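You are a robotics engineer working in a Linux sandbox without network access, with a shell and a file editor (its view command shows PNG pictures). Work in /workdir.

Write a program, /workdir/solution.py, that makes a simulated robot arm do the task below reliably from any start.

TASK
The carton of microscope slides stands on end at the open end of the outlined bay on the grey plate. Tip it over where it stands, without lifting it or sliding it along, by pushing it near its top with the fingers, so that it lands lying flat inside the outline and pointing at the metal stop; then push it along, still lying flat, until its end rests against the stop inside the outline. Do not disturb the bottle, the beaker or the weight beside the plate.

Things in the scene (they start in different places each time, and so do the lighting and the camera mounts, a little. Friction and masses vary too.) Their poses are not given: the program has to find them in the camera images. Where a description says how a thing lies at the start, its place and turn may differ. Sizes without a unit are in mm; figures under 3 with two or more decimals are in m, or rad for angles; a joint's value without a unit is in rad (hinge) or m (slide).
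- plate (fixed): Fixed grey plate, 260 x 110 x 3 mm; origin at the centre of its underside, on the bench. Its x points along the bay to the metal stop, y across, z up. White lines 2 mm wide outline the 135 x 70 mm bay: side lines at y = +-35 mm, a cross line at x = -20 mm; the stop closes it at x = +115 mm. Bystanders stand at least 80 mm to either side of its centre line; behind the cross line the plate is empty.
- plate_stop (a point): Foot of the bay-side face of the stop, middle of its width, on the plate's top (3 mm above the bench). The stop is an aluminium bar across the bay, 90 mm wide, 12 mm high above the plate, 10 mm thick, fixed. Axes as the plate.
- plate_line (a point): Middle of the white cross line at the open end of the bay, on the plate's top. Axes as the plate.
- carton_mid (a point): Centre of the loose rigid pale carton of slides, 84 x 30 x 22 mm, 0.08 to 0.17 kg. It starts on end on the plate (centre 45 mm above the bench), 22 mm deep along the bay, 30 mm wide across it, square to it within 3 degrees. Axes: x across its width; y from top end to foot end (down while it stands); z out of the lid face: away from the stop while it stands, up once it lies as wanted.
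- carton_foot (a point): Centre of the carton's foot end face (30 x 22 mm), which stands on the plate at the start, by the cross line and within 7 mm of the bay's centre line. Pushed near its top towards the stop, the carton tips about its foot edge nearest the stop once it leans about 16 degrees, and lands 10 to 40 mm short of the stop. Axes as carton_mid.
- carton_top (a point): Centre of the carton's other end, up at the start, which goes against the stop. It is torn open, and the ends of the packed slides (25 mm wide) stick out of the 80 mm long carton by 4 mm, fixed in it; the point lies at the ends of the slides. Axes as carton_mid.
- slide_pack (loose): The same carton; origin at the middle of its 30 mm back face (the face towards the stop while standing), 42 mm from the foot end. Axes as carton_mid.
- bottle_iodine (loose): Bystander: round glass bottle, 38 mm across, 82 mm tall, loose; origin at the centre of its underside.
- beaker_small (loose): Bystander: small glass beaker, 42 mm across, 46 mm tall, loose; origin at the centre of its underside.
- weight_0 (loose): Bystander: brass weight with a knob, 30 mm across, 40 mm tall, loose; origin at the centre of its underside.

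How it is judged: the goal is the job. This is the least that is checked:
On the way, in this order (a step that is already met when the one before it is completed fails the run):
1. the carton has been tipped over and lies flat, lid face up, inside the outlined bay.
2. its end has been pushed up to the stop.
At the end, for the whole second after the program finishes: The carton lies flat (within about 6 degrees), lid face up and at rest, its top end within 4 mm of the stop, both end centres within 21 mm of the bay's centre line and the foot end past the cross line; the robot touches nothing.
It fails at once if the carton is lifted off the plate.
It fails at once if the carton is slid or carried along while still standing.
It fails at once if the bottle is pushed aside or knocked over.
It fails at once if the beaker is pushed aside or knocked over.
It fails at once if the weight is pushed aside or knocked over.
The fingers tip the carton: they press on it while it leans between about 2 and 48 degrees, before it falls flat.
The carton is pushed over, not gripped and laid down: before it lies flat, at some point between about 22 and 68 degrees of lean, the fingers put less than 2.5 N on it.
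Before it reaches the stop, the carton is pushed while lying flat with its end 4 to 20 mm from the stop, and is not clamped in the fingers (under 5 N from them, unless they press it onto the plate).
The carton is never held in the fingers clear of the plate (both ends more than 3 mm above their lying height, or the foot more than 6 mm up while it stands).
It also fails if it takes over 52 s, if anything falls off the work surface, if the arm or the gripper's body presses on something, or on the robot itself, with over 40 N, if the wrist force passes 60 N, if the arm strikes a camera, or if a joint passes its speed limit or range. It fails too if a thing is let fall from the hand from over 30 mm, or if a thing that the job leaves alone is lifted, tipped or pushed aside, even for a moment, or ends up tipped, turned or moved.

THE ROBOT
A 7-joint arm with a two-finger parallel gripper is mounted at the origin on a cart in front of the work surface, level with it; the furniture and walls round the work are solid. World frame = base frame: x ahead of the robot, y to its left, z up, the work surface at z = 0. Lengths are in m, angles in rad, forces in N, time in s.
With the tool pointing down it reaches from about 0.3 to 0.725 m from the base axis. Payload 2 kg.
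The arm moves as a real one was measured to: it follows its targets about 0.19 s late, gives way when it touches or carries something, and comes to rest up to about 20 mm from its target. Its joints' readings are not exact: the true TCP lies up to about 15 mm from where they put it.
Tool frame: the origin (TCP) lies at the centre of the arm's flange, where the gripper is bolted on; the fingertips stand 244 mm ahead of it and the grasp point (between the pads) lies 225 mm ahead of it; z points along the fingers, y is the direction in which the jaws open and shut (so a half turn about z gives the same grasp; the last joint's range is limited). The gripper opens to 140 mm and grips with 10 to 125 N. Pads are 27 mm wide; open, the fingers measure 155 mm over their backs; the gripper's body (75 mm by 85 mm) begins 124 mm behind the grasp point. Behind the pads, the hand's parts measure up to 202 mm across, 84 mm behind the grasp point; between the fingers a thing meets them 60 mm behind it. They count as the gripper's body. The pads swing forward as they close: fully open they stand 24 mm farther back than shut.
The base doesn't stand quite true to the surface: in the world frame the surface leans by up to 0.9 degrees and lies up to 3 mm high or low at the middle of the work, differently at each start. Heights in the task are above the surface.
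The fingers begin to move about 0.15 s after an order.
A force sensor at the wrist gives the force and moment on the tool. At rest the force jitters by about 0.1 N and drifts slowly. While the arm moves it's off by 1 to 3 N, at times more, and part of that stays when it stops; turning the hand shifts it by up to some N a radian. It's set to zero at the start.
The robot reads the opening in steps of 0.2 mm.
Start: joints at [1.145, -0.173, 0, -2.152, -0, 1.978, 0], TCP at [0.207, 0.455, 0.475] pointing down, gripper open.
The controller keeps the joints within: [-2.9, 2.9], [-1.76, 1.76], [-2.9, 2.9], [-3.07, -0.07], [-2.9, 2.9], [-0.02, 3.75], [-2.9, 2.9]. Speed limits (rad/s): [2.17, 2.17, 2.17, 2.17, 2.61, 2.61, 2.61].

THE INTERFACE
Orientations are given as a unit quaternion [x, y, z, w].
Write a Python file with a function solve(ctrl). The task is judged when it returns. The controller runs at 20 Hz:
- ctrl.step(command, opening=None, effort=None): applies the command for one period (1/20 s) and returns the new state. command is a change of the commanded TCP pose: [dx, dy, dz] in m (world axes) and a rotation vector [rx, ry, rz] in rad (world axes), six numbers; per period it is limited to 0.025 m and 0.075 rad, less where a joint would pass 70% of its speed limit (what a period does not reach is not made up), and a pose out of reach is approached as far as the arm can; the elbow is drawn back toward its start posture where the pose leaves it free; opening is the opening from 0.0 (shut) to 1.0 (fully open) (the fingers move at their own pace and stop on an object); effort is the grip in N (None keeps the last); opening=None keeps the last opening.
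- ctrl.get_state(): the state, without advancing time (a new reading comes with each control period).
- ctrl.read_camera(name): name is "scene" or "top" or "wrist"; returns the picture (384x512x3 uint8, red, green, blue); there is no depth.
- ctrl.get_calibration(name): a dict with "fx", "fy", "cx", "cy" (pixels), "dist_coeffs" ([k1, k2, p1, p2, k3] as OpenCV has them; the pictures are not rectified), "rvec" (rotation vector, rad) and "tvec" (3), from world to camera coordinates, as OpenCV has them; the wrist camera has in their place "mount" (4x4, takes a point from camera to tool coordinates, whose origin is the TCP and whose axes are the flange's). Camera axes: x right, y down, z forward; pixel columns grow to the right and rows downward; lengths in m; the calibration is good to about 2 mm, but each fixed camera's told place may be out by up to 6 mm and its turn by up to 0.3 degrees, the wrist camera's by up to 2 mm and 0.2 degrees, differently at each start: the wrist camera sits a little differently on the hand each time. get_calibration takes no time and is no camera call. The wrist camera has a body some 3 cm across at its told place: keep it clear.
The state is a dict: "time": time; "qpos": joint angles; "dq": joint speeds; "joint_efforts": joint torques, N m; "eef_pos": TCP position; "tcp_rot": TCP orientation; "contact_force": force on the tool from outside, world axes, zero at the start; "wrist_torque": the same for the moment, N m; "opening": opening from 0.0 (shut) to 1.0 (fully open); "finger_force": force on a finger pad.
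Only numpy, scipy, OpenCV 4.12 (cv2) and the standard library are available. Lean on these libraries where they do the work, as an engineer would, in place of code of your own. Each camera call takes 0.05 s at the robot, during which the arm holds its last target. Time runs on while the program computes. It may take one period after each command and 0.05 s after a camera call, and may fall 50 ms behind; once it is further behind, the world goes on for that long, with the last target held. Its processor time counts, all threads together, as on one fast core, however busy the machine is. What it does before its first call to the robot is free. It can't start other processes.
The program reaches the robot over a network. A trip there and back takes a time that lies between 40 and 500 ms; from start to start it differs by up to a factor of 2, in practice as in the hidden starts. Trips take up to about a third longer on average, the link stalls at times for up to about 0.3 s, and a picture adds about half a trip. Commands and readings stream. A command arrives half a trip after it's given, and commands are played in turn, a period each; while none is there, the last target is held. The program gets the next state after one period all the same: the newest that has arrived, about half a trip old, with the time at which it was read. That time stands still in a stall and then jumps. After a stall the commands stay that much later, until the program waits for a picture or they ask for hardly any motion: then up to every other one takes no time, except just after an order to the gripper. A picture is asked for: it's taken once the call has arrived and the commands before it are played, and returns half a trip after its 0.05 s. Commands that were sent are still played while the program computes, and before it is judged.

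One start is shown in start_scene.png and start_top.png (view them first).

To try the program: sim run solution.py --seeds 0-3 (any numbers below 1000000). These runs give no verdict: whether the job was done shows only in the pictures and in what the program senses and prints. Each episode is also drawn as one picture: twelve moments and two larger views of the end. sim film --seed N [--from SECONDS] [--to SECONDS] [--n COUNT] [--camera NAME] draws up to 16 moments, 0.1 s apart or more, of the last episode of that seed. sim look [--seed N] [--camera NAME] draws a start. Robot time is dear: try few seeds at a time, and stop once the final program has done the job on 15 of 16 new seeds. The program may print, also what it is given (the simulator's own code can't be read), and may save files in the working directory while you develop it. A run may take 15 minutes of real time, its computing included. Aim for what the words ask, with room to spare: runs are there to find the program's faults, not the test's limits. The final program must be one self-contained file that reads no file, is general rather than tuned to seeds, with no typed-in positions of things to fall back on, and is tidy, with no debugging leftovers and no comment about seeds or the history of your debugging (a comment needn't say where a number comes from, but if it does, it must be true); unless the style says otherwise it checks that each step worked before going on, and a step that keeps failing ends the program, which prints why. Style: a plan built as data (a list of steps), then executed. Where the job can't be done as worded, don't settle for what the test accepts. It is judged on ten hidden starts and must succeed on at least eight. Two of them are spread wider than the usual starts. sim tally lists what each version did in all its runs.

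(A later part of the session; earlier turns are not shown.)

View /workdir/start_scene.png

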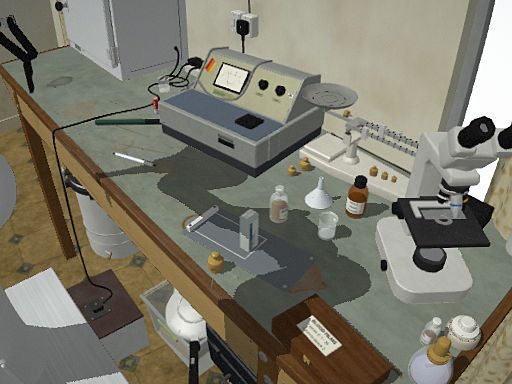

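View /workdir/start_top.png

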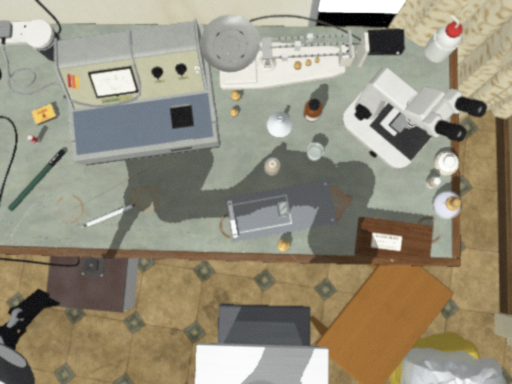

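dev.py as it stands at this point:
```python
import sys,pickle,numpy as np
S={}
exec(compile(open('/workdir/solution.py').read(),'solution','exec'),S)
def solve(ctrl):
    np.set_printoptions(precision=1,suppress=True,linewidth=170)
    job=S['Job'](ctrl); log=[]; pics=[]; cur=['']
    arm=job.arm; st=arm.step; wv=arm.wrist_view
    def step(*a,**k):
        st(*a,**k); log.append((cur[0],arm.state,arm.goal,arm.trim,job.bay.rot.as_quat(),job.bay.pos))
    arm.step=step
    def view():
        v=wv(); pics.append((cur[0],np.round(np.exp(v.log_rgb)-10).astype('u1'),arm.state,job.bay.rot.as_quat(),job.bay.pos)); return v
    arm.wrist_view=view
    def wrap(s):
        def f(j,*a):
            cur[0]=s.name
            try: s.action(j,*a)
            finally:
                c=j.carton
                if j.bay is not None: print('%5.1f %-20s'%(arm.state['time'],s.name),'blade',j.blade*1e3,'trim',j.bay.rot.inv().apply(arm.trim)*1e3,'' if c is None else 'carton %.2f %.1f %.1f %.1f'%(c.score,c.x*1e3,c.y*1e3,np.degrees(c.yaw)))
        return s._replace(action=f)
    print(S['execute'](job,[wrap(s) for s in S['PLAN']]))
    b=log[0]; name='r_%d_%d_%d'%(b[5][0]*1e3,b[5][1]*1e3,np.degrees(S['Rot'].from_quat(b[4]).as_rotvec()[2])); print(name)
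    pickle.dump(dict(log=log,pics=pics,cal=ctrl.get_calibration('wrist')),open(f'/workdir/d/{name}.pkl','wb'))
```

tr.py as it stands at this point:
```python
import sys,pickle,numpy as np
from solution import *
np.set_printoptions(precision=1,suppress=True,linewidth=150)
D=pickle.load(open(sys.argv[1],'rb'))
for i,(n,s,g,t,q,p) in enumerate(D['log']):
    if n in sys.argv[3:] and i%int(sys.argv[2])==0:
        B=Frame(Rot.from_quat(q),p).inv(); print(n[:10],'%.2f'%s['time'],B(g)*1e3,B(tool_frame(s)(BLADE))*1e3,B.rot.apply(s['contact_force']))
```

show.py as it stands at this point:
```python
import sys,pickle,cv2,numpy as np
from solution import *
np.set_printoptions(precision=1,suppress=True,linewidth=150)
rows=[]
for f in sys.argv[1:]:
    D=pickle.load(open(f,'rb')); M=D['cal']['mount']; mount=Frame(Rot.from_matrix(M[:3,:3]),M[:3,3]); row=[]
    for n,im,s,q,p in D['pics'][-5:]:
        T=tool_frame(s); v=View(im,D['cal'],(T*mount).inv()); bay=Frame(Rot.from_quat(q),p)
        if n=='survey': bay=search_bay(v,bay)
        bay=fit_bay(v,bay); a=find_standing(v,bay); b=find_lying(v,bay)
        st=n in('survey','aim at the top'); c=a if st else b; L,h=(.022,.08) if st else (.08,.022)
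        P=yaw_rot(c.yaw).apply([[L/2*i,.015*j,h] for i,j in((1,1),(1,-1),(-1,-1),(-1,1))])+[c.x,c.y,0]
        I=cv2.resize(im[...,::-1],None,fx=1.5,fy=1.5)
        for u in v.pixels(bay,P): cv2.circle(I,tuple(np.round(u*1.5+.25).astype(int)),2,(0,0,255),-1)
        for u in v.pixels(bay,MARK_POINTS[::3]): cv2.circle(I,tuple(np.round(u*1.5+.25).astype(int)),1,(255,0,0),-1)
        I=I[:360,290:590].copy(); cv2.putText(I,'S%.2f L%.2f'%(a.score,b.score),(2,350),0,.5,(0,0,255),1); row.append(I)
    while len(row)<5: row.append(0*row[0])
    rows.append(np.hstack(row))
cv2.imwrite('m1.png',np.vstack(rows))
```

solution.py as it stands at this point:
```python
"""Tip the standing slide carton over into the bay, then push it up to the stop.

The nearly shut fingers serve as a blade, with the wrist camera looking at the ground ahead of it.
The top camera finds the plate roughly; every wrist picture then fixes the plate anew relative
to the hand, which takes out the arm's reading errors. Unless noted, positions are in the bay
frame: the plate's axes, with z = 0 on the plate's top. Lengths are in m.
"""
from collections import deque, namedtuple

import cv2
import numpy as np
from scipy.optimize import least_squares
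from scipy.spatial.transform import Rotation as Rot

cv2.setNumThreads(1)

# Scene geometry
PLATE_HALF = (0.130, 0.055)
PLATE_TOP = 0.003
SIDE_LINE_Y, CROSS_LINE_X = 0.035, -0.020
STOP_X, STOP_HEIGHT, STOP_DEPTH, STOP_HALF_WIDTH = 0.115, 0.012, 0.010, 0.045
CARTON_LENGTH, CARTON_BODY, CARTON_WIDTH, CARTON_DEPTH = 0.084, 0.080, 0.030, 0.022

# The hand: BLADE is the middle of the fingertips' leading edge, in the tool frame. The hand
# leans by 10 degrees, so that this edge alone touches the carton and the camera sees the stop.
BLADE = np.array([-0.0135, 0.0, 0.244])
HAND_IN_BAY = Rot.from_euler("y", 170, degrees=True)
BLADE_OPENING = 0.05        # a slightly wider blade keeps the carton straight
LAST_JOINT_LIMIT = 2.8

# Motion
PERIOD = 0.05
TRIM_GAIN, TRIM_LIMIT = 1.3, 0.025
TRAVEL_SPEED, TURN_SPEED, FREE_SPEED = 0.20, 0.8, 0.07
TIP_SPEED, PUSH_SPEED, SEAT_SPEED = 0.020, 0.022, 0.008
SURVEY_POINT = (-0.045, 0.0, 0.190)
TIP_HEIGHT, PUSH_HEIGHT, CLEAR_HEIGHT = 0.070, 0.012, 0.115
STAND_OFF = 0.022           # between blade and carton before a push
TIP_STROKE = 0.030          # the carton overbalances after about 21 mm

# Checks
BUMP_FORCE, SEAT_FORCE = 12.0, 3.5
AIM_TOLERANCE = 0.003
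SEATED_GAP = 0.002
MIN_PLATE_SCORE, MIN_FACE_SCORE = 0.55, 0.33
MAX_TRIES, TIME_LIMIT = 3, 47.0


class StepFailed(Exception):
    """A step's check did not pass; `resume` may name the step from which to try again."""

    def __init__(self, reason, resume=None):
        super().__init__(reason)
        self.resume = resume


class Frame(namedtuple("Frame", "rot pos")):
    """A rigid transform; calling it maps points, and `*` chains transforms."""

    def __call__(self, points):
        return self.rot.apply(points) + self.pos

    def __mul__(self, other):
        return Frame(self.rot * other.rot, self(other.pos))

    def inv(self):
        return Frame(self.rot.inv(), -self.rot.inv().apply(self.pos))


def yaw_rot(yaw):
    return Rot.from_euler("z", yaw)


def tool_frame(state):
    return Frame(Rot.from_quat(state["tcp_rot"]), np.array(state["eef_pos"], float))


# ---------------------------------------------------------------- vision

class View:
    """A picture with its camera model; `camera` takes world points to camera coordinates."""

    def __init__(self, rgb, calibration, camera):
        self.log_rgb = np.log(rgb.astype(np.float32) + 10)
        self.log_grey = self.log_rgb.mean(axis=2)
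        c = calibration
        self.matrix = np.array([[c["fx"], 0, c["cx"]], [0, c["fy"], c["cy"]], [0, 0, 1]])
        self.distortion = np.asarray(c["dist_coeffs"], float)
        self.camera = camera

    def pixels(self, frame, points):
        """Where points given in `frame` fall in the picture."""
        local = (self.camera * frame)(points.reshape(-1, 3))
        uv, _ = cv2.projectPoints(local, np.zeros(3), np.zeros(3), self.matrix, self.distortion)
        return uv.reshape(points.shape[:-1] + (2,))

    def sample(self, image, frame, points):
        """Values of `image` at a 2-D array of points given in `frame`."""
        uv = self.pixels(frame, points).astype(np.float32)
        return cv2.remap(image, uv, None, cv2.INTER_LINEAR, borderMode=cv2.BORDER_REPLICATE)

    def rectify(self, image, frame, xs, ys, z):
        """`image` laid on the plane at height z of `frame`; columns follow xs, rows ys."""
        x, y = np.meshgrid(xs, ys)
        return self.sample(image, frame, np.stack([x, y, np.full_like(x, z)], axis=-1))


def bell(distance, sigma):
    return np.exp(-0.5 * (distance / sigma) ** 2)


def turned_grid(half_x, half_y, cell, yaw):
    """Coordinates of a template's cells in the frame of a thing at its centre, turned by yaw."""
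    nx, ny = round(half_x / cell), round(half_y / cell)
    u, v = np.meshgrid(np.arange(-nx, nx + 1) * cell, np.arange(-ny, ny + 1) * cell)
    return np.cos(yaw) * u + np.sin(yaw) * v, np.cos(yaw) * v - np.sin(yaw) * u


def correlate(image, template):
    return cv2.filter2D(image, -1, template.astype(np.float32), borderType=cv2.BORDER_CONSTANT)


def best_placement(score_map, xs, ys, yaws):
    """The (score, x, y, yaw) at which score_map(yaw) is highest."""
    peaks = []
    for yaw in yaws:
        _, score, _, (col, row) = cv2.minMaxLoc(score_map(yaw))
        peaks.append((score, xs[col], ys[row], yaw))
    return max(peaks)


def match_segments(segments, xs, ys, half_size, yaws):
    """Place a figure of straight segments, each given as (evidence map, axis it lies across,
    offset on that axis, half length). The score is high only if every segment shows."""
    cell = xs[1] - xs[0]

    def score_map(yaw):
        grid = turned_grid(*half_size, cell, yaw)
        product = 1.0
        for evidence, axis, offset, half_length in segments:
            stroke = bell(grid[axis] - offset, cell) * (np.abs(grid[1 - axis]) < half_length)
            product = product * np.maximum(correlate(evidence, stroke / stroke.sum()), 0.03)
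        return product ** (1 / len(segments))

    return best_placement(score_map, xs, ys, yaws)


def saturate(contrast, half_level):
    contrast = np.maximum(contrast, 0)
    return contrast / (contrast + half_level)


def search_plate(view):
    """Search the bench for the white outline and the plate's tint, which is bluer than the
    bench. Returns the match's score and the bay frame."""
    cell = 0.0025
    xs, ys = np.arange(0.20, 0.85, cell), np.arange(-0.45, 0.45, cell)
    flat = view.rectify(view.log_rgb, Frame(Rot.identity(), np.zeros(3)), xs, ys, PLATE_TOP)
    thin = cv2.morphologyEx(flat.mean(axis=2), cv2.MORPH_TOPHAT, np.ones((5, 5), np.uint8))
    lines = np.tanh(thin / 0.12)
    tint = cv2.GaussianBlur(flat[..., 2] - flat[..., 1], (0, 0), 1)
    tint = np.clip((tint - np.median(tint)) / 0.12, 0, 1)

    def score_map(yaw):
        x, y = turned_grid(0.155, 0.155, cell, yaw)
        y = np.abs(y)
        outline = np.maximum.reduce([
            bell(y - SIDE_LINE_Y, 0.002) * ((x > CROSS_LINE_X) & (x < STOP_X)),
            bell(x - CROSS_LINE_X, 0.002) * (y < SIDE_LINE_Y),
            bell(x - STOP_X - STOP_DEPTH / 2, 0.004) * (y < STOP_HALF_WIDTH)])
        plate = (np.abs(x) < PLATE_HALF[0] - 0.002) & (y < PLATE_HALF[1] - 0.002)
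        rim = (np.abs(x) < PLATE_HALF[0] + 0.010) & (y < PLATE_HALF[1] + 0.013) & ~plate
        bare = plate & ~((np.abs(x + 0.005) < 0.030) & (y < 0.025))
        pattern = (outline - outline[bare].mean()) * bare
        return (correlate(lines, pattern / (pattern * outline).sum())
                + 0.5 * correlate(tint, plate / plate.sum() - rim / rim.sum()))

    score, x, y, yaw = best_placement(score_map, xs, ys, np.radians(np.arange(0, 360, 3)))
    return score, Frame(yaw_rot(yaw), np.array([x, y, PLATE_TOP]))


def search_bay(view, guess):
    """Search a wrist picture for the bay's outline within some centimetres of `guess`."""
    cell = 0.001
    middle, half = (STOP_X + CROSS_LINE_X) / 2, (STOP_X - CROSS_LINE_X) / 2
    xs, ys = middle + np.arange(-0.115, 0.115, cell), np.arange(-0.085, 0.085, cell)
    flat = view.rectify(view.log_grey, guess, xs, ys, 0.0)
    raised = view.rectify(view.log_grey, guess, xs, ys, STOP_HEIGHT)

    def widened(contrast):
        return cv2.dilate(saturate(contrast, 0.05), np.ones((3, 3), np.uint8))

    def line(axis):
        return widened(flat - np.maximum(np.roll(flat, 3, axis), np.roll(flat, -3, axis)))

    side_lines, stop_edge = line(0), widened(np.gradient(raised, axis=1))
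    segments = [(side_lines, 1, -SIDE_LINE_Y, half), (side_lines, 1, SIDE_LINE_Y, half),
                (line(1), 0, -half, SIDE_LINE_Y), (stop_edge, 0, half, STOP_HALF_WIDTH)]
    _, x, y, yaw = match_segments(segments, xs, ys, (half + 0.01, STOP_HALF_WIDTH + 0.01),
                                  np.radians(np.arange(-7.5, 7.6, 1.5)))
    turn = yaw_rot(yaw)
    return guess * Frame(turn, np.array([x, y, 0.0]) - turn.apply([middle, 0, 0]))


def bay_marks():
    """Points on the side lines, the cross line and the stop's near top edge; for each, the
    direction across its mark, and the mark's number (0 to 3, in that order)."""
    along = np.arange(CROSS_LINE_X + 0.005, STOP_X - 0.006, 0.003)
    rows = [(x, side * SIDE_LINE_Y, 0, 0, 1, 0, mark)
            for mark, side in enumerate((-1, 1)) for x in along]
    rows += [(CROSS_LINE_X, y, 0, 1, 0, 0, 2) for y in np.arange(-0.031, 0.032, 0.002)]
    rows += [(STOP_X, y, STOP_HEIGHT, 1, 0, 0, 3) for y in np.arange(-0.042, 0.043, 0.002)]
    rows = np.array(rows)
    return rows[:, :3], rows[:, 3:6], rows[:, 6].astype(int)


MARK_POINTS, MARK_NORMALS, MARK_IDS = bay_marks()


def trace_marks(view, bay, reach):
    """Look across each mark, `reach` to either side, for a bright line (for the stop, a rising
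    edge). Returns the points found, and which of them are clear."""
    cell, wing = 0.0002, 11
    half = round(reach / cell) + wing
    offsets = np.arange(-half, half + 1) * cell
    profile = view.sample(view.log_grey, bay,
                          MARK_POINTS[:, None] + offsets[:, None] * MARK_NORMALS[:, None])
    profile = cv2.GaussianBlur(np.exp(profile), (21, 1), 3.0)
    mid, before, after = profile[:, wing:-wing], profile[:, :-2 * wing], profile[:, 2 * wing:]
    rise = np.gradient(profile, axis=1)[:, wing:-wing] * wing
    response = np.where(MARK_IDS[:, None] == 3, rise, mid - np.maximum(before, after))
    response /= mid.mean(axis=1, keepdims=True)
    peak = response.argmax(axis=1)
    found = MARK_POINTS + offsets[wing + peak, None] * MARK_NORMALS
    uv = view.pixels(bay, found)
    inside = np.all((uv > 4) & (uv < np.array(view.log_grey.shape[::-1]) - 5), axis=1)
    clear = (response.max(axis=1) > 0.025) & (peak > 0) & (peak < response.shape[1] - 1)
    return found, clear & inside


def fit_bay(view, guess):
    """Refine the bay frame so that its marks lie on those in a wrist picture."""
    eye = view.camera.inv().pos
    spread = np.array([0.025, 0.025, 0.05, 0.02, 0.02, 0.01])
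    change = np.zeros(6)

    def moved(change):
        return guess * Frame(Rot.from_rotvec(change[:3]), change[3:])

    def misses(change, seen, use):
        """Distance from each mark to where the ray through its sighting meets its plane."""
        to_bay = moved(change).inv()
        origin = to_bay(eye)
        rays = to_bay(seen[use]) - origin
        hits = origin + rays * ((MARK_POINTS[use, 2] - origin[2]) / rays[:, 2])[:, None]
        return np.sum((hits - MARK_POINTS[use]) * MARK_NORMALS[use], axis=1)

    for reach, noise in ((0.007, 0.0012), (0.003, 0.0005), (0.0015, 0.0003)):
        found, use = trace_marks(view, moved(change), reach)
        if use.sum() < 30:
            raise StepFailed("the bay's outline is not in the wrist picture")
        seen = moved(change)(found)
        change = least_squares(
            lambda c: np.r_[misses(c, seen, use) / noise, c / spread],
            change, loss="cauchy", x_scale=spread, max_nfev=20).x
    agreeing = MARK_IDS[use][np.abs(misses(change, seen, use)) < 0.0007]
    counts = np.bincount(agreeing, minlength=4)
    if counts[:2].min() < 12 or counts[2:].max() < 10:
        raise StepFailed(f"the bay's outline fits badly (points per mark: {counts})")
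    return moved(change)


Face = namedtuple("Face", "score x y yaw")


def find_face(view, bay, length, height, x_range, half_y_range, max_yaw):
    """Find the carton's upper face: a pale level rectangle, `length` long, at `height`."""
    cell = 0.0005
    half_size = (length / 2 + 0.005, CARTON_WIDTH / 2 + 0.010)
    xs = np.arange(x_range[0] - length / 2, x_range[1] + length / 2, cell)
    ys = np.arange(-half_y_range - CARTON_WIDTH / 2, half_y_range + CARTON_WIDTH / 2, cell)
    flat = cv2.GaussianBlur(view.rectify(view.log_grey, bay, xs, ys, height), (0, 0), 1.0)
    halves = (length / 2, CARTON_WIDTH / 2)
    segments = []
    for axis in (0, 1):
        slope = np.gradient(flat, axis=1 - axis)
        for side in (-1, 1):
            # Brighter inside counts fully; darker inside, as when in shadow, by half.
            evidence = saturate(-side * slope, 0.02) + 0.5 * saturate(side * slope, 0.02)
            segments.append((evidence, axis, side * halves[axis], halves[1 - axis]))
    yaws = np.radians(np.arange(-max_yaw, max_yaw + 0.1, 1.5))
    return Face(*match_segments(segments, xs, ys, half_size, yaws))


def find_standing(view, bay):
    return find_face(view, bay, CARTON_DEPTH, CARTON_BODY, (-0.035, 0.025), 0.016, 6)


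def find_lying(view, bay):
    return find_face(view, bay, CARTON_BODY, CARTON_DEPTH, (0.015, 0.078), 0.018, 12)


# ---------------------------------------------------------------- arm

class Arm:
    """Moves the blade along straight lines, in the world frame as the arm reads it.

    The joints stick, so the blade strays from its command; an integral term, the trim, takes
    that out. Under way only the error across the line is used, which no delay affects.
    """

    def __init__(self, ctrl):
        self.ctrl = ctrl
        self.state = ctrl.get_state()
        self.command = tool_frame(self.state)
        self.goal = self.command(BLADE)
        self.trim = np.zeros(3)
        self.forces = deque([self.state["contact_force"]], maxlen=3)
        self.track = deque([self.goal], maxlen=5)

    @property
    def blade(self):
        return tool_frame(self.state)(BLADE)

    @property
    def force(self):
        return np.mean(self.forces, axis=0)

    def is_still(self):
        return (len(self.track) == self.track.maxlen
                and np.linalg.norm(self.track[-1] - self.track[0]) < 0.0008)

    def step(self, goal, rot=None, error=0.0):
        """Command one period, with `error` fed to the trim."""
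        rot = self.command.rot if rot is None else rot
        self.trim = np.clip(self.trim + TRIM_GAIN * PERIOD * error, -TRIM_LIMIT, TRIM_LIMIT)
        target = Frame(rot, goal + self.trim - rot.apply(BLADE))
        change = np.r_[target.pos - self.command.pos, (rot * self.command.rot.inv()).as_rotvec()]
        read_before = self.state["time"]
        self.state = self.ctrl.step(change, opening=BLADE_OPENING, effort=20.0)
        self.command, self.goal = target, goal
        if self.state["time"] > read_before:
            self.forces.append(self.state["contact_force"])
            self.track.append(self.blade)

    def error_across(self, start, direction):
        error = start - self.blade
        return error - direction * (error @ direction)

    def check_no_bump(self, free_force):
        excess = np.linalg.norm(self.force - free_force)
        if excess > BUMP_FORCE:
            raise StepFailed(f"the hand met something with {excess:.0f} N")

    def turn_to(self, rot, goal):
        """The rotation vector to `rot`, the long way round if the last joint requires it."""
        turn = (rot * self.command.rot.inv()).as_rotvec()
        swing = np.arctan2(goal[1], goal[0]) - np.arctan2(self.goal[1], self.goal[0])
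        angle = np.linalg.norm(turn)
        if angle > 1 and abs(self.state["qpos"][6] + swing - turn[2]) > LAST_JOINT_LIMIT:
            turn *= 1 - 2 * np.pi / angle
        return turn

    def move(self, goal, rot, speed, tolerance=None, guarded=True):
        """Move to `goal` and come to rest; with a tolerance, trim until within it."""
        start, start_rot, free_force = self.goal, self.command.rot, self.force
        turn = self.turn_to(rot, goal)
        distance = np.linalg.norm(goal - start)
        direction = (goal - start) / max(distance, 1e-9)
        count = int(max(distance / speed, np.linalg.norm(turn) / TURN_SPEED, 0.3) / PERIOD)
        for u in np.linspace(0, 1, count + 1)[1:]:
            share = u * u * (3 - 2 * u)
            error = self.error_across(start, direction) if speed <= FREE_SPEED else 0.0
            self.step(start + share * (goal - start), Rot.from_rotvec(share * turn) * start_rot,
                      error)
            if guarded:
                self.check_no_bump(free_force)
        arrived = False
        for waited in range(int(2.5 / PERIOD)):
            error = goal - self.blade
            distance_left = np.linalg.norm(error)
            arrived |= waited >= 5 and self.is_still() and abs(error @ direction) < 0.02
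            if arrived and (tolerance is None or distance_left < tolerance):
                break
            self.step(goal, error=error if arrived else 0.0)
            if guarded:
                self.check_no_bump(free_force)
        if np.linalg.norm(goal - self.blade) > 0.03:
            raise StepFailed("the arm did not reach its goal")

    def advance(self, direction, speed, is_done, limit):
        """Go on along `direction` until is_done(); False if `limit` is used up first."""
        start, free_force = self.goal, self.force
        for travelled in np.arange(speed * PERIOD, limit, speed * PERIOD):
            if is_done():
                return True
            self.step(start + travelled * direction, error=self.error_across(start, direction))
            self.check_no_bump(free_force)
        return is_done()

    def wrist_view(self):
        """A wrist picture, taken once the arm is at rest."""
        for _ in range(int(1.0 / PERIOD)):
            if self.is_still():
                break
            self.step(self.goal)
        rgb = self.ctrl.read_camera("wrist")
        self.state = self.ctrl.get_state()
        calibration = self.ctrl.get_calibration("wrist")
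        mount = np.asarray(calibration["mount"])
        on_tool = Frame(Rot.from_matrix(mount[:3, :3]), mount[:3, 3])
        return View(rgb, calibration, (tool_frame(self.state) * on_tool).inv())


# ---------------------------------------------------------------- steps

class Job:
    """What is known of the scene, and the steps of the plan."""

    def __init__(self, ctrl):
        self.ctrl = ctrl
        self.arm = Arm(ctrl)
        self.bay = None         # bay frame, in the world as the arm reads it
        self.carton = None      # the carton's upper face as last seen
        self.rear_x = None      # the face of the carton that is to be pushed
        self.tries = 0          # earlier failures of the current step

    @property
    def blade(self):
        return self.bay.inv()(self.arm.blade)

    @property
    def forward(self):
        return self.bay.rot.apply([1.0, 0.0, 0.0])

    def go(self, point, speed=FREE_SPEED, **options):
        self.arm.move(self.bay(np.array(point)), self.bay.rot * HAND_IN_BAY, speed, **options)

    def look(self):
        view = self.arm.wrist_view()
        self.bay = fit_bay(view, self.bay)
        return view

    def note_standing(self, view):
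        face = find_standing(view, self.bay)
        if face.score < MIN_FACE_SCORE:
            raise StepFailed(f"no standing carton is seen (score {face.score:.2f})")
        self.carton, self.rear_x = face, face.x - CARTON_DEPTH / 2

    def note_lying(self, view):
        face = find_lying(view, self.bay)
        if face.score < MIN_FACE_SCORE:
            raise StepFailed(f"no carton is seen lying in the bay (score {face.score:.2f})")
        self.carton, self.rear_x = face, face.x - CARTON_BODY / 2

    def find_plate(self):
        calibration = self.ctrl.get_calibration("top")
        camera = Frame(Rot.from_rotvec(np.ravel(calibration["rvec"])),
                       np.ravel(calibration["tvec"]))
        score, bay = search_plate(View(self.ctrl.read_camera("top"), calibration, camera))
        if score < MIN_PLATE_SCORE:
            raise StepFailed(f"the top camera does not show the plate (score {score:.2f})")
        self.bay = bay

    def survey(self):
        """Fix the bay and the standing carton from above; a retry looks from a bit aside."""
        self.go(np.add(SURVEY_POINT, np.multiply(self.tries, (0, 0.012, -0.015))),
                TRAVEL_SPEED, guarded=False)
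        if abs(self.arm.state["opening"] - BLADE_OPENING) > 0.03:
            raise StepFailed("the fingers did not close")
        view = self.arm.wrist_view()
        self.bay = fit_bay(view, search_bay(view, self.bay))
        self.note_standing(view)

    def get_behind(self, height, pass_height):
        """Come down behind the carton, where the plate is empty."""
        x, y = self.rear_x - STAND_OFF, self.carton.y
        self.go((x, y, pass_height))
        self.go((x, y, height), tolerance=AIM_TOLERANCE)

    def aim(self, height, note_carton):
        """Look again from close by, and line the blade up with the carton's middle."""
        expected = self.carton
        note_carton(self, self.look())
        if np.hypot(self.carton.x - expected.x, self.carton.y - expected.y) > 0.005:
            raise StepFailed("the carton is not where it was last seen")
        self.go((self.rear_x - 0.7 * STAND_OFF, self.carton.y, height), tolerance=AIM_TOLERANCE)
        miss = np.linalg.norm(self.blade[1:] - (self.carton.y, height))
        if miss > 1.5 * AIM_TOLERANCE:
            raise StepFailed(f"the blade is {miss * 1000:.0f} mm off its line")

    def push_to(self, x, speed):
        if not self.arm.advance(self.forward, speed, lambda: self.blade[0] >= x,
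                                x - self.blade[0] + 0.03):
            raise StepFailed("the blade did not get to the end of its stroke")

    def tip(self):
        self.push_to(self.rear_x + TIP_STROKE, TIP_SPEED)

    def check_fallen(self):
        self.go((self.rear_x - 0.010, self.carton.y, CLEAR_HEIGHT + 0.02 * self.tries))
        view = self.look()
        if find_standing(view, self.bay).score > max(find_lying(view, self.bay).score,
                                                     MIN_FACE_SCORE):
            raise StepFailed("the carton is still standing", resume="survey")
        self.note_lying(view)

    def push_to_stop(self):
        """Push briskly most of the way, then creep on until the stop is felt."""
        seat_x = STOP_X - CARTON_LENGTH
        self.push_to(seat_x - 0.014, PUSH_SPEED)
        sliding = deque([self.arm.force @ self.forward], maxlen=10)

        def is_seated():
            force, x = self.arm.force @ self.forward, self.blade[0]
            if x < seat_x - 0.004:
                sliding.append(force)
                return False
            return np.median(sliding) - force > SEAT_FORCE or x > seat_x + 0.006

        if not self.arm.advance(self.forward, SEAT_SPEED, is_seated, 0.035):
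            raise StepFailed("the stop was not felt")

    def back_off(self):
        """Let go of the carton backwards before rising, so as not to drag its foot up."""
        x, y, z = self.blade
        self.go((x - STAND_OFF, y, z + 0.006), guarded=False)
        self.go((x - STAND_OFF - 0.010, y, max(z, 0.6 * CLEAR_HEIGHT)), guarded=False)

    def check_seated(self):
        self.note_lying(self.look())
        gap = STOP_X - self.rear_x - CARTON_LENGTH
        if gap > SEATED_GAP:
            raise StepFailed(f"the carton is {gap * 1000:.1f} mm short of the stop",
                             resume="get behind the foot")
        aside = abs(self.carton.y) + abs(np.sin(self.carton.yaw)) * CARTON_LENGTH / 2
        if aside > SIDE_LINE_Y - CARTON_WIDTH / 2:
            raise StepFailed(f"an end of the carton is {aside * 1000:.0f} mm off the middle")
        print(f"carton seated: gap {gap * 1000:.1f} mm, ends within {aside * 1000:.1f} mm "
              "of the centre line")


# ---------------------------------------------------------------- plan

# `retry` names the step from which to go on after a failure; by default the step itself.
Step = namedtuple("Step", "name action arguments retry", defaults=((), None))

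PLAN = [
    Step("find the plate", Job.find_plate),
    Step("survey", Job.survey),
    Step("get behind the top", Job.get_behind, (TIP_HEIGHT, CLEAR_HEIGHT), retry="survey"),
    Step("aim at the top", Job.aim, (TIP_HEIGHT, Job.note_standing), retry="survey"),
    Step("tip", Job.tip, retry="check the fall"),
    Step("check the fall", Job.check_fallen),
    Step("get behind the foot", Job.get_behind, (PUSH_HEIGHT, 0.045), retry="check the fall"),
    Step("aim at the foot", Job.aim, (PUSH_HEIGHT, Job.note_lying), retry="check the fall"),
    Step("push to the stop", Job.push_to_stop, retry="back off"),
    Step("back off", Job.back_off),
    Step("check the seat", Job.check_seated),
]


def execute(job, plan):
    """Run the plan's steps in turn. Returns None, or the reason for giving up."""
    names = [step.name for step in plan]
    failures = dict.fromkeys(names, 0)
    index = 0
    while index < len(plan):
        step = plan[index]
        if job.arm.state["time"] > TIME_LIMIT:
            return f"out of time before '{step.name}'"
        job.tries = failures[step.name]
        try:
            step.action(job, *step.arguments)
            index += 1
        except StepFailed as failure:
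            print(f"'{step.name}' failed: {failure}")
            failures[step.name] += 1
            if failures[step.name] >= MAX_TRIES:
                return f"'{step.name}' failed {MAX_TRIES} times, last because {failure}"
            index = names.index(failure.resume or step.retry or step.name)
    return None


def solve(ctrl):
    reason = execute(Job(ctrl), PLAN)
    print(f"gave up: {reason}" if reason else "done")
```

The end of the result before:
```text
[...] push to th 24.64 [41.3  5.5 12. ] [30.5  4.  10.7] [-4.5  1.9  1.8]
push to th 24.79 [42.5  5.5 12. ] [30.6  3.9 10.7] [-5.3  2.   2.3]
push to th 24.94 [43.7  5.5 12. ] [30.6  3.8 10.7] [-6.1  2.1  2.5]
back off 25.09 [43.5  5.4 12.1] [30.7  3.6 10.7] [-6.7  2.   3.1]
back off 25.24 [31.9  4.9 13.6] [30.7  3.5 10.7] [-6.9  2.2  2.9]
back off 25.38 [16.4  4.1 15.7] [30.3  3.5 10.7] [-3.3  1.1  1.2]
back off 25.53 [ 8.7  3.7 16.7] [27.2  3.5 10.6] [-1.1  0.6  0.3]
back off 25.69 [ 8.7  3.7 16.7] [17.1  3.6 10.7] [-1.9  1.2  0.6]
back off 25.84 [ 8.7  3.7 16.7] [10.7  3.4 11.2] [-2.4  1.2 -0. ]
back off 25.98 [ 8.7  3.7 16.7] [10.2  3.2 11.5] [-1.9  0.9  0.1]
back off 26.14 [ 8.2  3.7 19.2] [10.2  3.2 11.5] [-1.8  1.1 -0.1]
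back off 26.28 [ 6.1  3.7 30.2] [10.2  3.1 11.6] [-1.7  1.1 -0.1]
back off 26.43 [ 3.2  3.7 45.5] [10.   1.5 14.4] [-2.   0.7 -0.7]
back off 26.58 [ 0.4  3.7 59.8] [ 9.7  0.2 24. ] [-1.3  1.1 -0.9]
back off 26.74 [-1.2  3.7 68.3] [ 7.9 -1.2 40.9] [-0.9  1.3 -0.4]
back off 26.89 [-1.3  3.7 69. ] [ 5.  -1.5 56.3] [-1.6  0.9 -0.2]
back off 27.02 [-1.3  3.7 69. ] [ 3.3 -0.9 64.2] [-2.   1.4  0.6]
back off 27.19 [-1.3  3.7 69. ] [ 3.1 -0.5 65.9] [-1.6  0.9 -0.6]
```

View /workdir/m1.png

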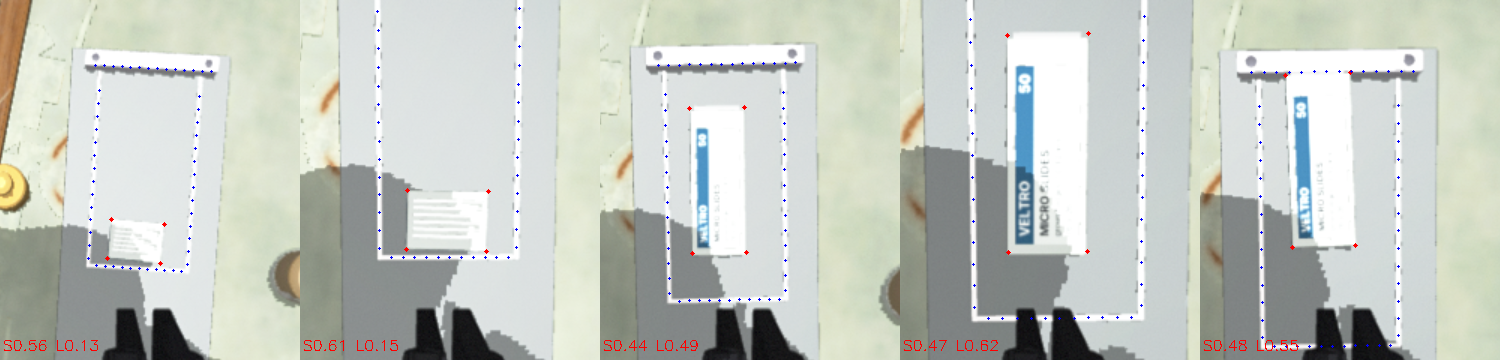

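```bash
cd /workdir; python3 - <<'E'
s=open('solution.py').read()
a=s.index('        for _ in range(int(1.0 / PERIOD)):\n            if self.is_still()'); b=s.index('        calibration = self.ctrl.get_calibration("wrist")')
s=s[:a]+'''        for _ in range(MAX_TRIES):
            for _ in range(int(1.0 / PERIOD)):
                self.step(self.goal)
                if self.is_still():
                    break
            before = self.blade
            rgb = self.ctrl.read_camera("wrist")
            self.state = self.ctrl.get_state()
            if np.linalg.norm(self.blade - before) < 0.0015:
                break
        else:
            raise StepFailed("the arm does not come to rest for a picture")
'''+s[b:]
a=s.index('        if find_standing(view, self.bay).score > max('); b=s.index('    def push_to_stop')
s=s[:a]+'''        try:
            self.note_lying(view)
        except StepFailed:
            if find_standing(view, self.bay).score >= MIN_FACE_SCORE:
                raise StepFailed("the carton is still standing", resume="survey") from None
            raise

'''+s[b:]
open('solution.py','w').write(s)
s=open('dev.py').read()
s=s.replace("    b=log[0];","""    Z=[(S['Frame'](S['Rot'].from_quat(q),p).inv()(S['tool_frame'](s)(S['BLADE']))*1e3,n) for n,s,g,t,q,p in log]
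    print('min z %.1f'%min(z[2] for z,n in Z),'qmax',np.round(np.abs([l[1]['qpos'] for l in log]).max(0),2))
    for k in ('tip','push to the stop'):
        A=np.array([z for z,n in Z if n==k])
        if len(A): print(k,A.min(0),A.max(0))
    b=log[0];""")
open('dev.py','w').write(s)
E
sim run dev.py --seeds 106,111,120,123,126
```

```text
seed 106: ran (28.43 s, 1.99 s of it while the program computed)
  peaks (forces smoothed over 0.04 s; joint_speed as a share of its limit): {'wrist_N': 5.21, 'joint_speed': 0.24}
  printed:
      0.0 find the plate       blade [185.7 514.2 226.3] trim [0. 0. 0.] 
      6.5 survey               blade [-52.   12.8 179.9] trim [0. 0. 0.] carton 0.67 -1.0 -0.5 -1.5
      9.3 get behind the top   blade [-33.7  -0.2  68.5] trim [ 4.7 -4.1  1.2] carton 0.67 -1.0 -0.5 -1.5
     10.5 aim at the top       blade [-26.8   1.5  70.1] trim [ 4.7 -4.1  1.6] carton 0.72 0.0 -0.5 -1.5
     13.6 tip                  blade [19.1 -1.9 69.9] trim [ 4.7 -6.7  1.7] carton 0.72 0.0 -0.5 -1.5
     15.6 check the fall       blade [ -4.7  -7.9 114.9] trim [ 7.5 -3.   5. ] carton 0.62 52.5 0.0 0.0
     19.7 get behind the foot  blade [-9.6  1.7 14.3] trim [ 8.8 -7.3  1.6] carton 0.62 52.5 0.0 0.0
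     21.0 aim at the foot      blade [-3.   0.5 12.5] trim [ 8.8 -7.7  1.2] carton 0.67 52.0 0.0 1.5
     24.2 push to the stop     blade [31.9 -0.2 12.2] trim [ 8.8 -6.1 -0. ] carton 0.67 52.0 0.0 1.5
     26.7 back off             blade [ 6.  -2.3 62.4] trim [-0.2  0.7 -0.9] carton 0.67 52.0 0.0 1.5
    carton seated: gap -0.0 mm, ends within 1.1 mm of the centre line
     26.9 check the seat       blade [ 7.1 -2.1 62.7] trim [-0.2  0.7 -0.9] carton 0.65 71.0 0.0 1.5
    None
    min z 11.5 qmax [1.1 0.5 0.2 2.5 0.3 2.7 2. ]
    tip [-26.8  -2.2  69.7] [19.1  3.4 70.4]
    push to the stop [-3.1 -1.3 12.1] [31.9  0.5 12.9]
    r_507_-9_53
seed 111: ran (24.96 s, 1.94 s of it while the program computed)
  peaks (forces smoothed over 0.04 s; joint_speed as a share of its limit): {'wrist_N': 2.57, 'joint_speed': 0.44}
  printed:
      0.0 find the plate       blade [511.3 169.2 226.3] trim [0. 0. 0.] 
      5.2 survey               blade [-53.  -11.7 174.5] trim [0. 0. 0.] carton 0.68 -3.5 -15.5 1.5
      9.4 get behind the top   blade [-35.3 -12.9  69.6] trim [-0.9 -7.5  2. ] carton 0.68 -3.5 -15.5 1.5
     10.1 aim at the top       blade [-34.6  -5.   75.5] trim [-0.8 -7.2  2.8] carton 0.77 2.5 -8.0 3.0
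    'aim at the top' failed: the carton is not where it was last seen
     11.7 survey               blade [-57.3 -29.4 181.5] trim [-1.  -7.4  2.1] carton 0.78 -5.5 -14.5 3.0
     16.3 get behind the top   blade [-38.2 -12.1  71.5] trim [ -0.2 -10.2   0.2] carton 0.78 -5.5 -14.5 3.0
     17.0 aim at the top       blade [-36.   -4.9  76.3] trim [ -0.1 -10.1   1.2] carton 0.77 1.5 -6.5 3.0
    'aim at the top' failed: the carton is not where it was last seen
     18.5 survey               blade [-57.5 -32.8 179.9] trim [ -0.1 -10.2   0.3] carton 0.79 -5.5 -14.5 3.0
     23.0 get behind the top   blade [-38.2 -12.2  71.6] trim [-0.2 -9.   0.9] carton 0.79 -5.5 -14.5 3.0
     23.5 aim at the top       blade [-35.2  -4.8  77.7] trim [-0.1 -8.9  1.7] carton 0.77 2.0 -7.0 3.0
    'aim at the top' failed: the carton is not where it was last seen
    'aim at the top' failed 3 times, last because the carton is not where it was last seen
    min z 68.9 qmax [1.1 0.4 0.4 2.5 0.2 2.5 1.1]
    r_472_-22_102
seed 120: ran (32.4 s, 2.38 s of it while the program computed)
  peaks (forces smoothed over 0.04 s; joint_speed as a share of its limit): {'wrist_N': 5.26, 'joint_speed': 0.25}
  printed:
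      0.0 find the plate       blade [515.2 216.4 226.3] trim [0. 0. 0.] 
      5.4 survey               blade [-48.4   8.8 181.8] trim [0. 0. 0.] carton 0.62 -2.0 -1.5 0.0
      8.1 get behind the top   blade [-34.6  -1.   68. ] trim [ 2.6 -4.8  0.6] carton 0.62 -2.0 -1.5 0.0
      9.1 aim at the top       blade [-27.4  -3.   68. ] trim [ 2.5 -4.9  1.2] carton 0.51 -1.0 -1.5 -1.5
     11.9 tip                  blade [18.5 -0.9 69.9] trim [ 2.5 -1.1  5.9] carton 0.51 -1.0 -1.5 -1.5
     13.5 check the fall       blade [-14.9  -5.7 114.1] trim [3.6 1.2 7.1] carton 0.45 69.0 -2.0 0.0
     17.4 get behind the foot  blade [ 6.8 -0.1 14.2] trim [ 4.5 -7.7  1. ] carton 0.45 69.0 -2.0 0.0
     17.6 aim at the foot      blade [ 5.1  0.6 13.9] trim [ 4.5 -7.6  1. ] carton 0.59 53.0 -1.5 0.0
    'aim at the foot' failed: the carton is not where it was last seen
     19.9 check the fall       blade [  8.8  -4.1 107.7] trim [2.5 1.1 1. ] carton 0.54 53.0 -1.5 0.0
     23.3 get behind the foot  blade [-10.1   1.1  11.1] trim [ 1.  -5.6  2.7] carton 0.54 53.0 -1.5 0.0
     24.6 aim at the foot      blade [-4.8 -2.9 11.3] trim [ 0.9 -6.4  2.9] carton 0.48 52.0 -1.5 -1.5
     28.3 push to the stop     blade [31.6 -2.  11.8] trim [ 0.9 -1.1  7.1] carton 0.48 52.0 -1.5 -1.5
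     30.7 back off             blade [ 3.7 -6.  71.9] trim [0.7 1.4 8.7] carton 0.48 52.0 -1.5 -1.5
    carton seated: gap -0.0 mm, ends within 3.1 mm of the centre line
     30.9 check the seat       blade [ 5.3 -6.  72.3] trim [0.8 1.4 8.7] carton 0.45 71.0 2.0 1.5
    None
    min z 9.3 qmax [1.1 0.4 0.4 2.4 0.2 2.5 1.2]
    tip [-27.8  -4.4  66.9] [18.5 -0.8 69.9]
    push to the stop [-4.8 -4.4  9.3] [31.6 -1.4 11.8]
    r_495_-32_99
seed 123: ran (27.77 s, 2.11 s of it while the program computed)
  peaks (forces smoothed over 0.04 s; joint_speed as a share of its limit): {'wrist_N': 5.4, 'joint_speed': 0.24}
  printed:
      0.0 find the plate       blade [315.7 446.3 226.3] trim [0. 0. 0.] 
      5.8 survey               blade [-32.   18.3 177.2] trim [0. 0. 0.] carton 0.73 -8.0 5.0 -1.5
      8.9 get behind the top   blade [-41.    5.2  67.6] trim [ 2.9 -4.5 -0.3] carton 0.73 -8.0 5.0 -1.5
     10.2 aim at the top       blade [-35.    6.3  67.4] trim [ 2.6 -4.8  1. ] carton 0.70 -9.5 5.0 -1.5
     13.2 tip                  blade [10.2  4.8 70.1] trim [ 2.6 -9.3  1.7] carton 0.70 -9.5 5.0 -1.5
     15.0 check the fall       blade [-17.4  -3.5 113. ] trim [ 5.4 -3.5  5. ] carton 0.72 43.0 3.5 -1.5
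     18.3 get behind the foot  blade [-20.1   5.6  13.7] trim [ 4.8 -5.2  2.6] carton 0.72 43.0 3.5 -1.5
     19.5 aim at the foot      blade [-13.6   2.6  14.4] trim [ 4.7 -5.9  2. ] carton 0.76 42.5 3.0 -1.5
     23.6 push to the stop     blade [32.7  2.9 12. ] trim [ 4.7 -8.6  0.3] carton 0.76 42.5 3.0 -1.5
     26.1 back off             blade [ 7.  -3.8 65.3] trim [ 0.7 -1.5  0.9] carton 0.76 42.5 3.0 -1.5
    carton seated: gap 0.5 mm, ends within 3.6 mm of the centre line
     26.2 check the seat       blade [ 7.7 -2.9 64.4] trim [ 0.7 -1.5  0.9] carton 0.70 70.5 2.5 1.5
    None
    min z 11.7 qmax [1.1 0.5 0.3 2.5 0.3 2.6 1.6]
    tip [-35.2   4.8  67.4] [10.2  7.6 72.3]
    push to the stop [-13.6   2.6  11.7] [32.7  5.4 14.4]
    r_480_-27_66
seed 126: ran (28.59 s, 2.01 s of it while the program computed)
  peaks (forces smoothed over 0.04 s; joint_speed as a share of its limit): {'wrist_N': 5.1, 'joint_speed': 0.21}
  printed:
      0.0 find the plate       blade [439.8  22.6 226.3] trim [0. 0. 0.] 
      4.7 survey               blade [-44.5   3.1 178.8] trim [0. 0. 0.] carton 0.64 -11.0 -5.5 1.5
      7.8 get behind the top   blade [-43.5  -4.8  67.7] trim [ 1.9 -4.9  0.2] carton 0.64 -11.0 -5.5 1.5
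     10.0 aim at the top       blade [-37.   -7.6  69. ] trim [ 3.8 -1.6  1.8] carton 0.69 -9.5 -5.0 3.0
     12.9 tip                  blade [10.3 -4.1 70.3] trim [ 3.8 -2.6  5.5] carton 0.69 -9.5 -5.0 3.0
     14.9 check the fall       blade [-24.  -12.3 114.4] trim [ 5.6 -1.3  7.8] carton 0.55 44.0 -3.0 1.5
     18.9 get behind the foot  blade [-17.4  -1.4  14.4] trim [-1.1 -5.2 -0.2] carton 0.55 44.0 -3.0 1.5
     20.4 aim at the foot      blade [-12.8  -3.   11.4] trim [-1.2 -5.6 -0.2] carton 0.65 43.5 -2.5 1.5
     24.4 push to the stop     blade [31.9 -3.4 12.5] trim [-1.2 -2.1  6.3] carton 0.65 43.5 -2.5 1.5
     26.8 back off             blade [ 1.9 -8.2 71. ] trim [-0.1  1.3  8.1] carton 0.65 43.5 -2.5 1.5
    carton seated: gap 0.5 mm, ends within 4.1 mm of the centre line
     27.0 check the seat       blade [ 2.9 -8.6 71. ] trim [-0.1  1.3  8.1] carton 0.57 70.5 -3.0 1.5
    None
    min z 7.7 qmax [1.1 0.2 0.4 2.3 0.2 2.4 1. ]
    tip [-36.9  -7.5  65.9] [10.3 -3.  71.2]
    push to the stop [-12.8  -5.7   7.7] [31.9 -1.9 12.5]
    r_477_100_126
seed 106 drawn, picture: /workdir/pics/film_10_106.png
seed 111 drawn, picture: /workdir/pics/film_10_111.png
seed 120 drawn, picture: /workdir/pics/film_10_120.png
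seed 123 drawn, picture: /workdir/pics/film_10_123.png
seed 126 drawn, picture: /workdir/pics/film_10_126.png
5 run
```

```bash
cd /workdir; sed -i "s/D\['pics'\]\[-5:\]/D['pics'][:5]/" show.py; python3 show.py d/r_472_-22_102.pkl d/r_495_-32_99.pkl d/r_477_100_126.pkl; python3 tr.py d/r_477_100_126.pkl 4 "aim at the foot" "push to the stop"; python3 -c "
import pickle,cv2,numpy as np
D=pickle.load(open('d/r_472_-22_102.pkl','rb'));E=pickle.load(open('d/r_495_-32_99.pkl','rb'))
cv2.imwrite('m2.png',np.hstack([cv2.resize(p[1][:260,180:400,::-1],None,fx=3,fy=3,interpolation=cv2.INTER_NEAREST) for p in (D['pics'][0],E['pics'][2])]))"
```

View /workdir/m1.png

View /workdir/m2.png

```text
aim at the 19.00 [-18.  -3.  12.] [-17.3  -1.6  13.4] [0.1 0.4 0.2]
aim at the 19.21 [-18.  -3.  12.] [-17.2  -1.7  12.6] [0.5 0.5 0.3]
aim at the 19.77 [-14.8  -2.3  11.9] [-19.3  -0.6  12.1] [0.3 0.6 0.4]
aim at the 19.98 [-11.9  -2.5  12. ] [-17.1  -1.5  12. ] [0.1 0.6 0.4]
aim at the 20.18 [-11.9  -2.5  12. ] [-13.   -3.   11.5] [0.6 0.  0.2]
aim at the 20.38 [-11.9  -2.5  12. ] [-12.8  -3.   11.4] [0.2 0.4 0.1]
push to th 20.57 [-7.5 -2.5 12. ] [-12.8  -3.   11.4] [ 0.3  0.3 -0.1]
push to th 20.77 [-3.1 -2.5 12. ] [-11.4  -3.7  11.5] [-0.2  0.6  0.3]
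push to th 20.97 [ 1.3 -2.5 12. ] [-8.6 -5.  11.6] [ 0.1  0.4 -0. ]
push to th 21.12 [ 5.7 -2.5 12. ] [-6.4 -5.7 11.5] [-0.   0.1 -0.1]
push to th 21.36 [10.1 -2.5 12. ] [-2.3 -4.7 10.2] [0.2 0.5 0.3]
push to th 21.57 [14.5 -2.5 12. ] [-0.6 -4.   9.5] [0.1 0.3 0.2]
push to th 21.77 [18.9 -2.5 12. ] [ 3.  -3.1  8.3] [ 0.5  0.5 -0.1]
push to th 21.97 [23.3 -2.5 12. ] [ 6.3 -3.4  7.7] [-0.3  0.3  1. ]
push to th 22.17 [27.7 -2.5 12. ] [10.2 -3.4  7.8] [-0.1  0.2  0.2]
push to th 22.38 [32.1 -2.5 12. ] [15.3 -3.   8.1] [-0.3  0.6 -0.2]
push to th 22.57 [35.1 -2.5 12. ] [19.5 -2.6  9. ] [-0.6  0.4 -0. ]
push to th 22.77 [36.7 -2.5 12. ] [23.8 -2.3 10.2] [-0.1  0.7  0.1]
push to th 22.98 [38.3 -2.5 12. ] [27.  -2.1 11.3] [-0.3  0.3  0.2]
push to th 23.18 [39.9 -2.5 12. ] [28.5 -2.  12.1] [-0.2  0.6  0.1]
push to th 23.34 [41.5 -2.5 12. ] [29.8 -1.9 12.4] [-0.6  0.6  0.3]
push to th 23.56 [43.1 -2.5 12. ] [31.6 -2.1 12.5] [-1.   0.9 -0.2]
push to th 23.77 [44.7 -2.5 12. ] [31.7 -2.4 12.5] [-1.5  1.   0.4]
push to th 23.96 [46.3 -2.5 12. ] [31.7 -2.7 12.5] [-2.4  1.1  0.4]
push to th 24.17 [47.9 -2.5 12. ] [31.8 -3.  12.5] [-3.1  1.   0.1]
push to th 24.37 [49.5 -2.5 12. ] [31.9 -3.3 12.5] [-4.1  1.3  0.2]
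```

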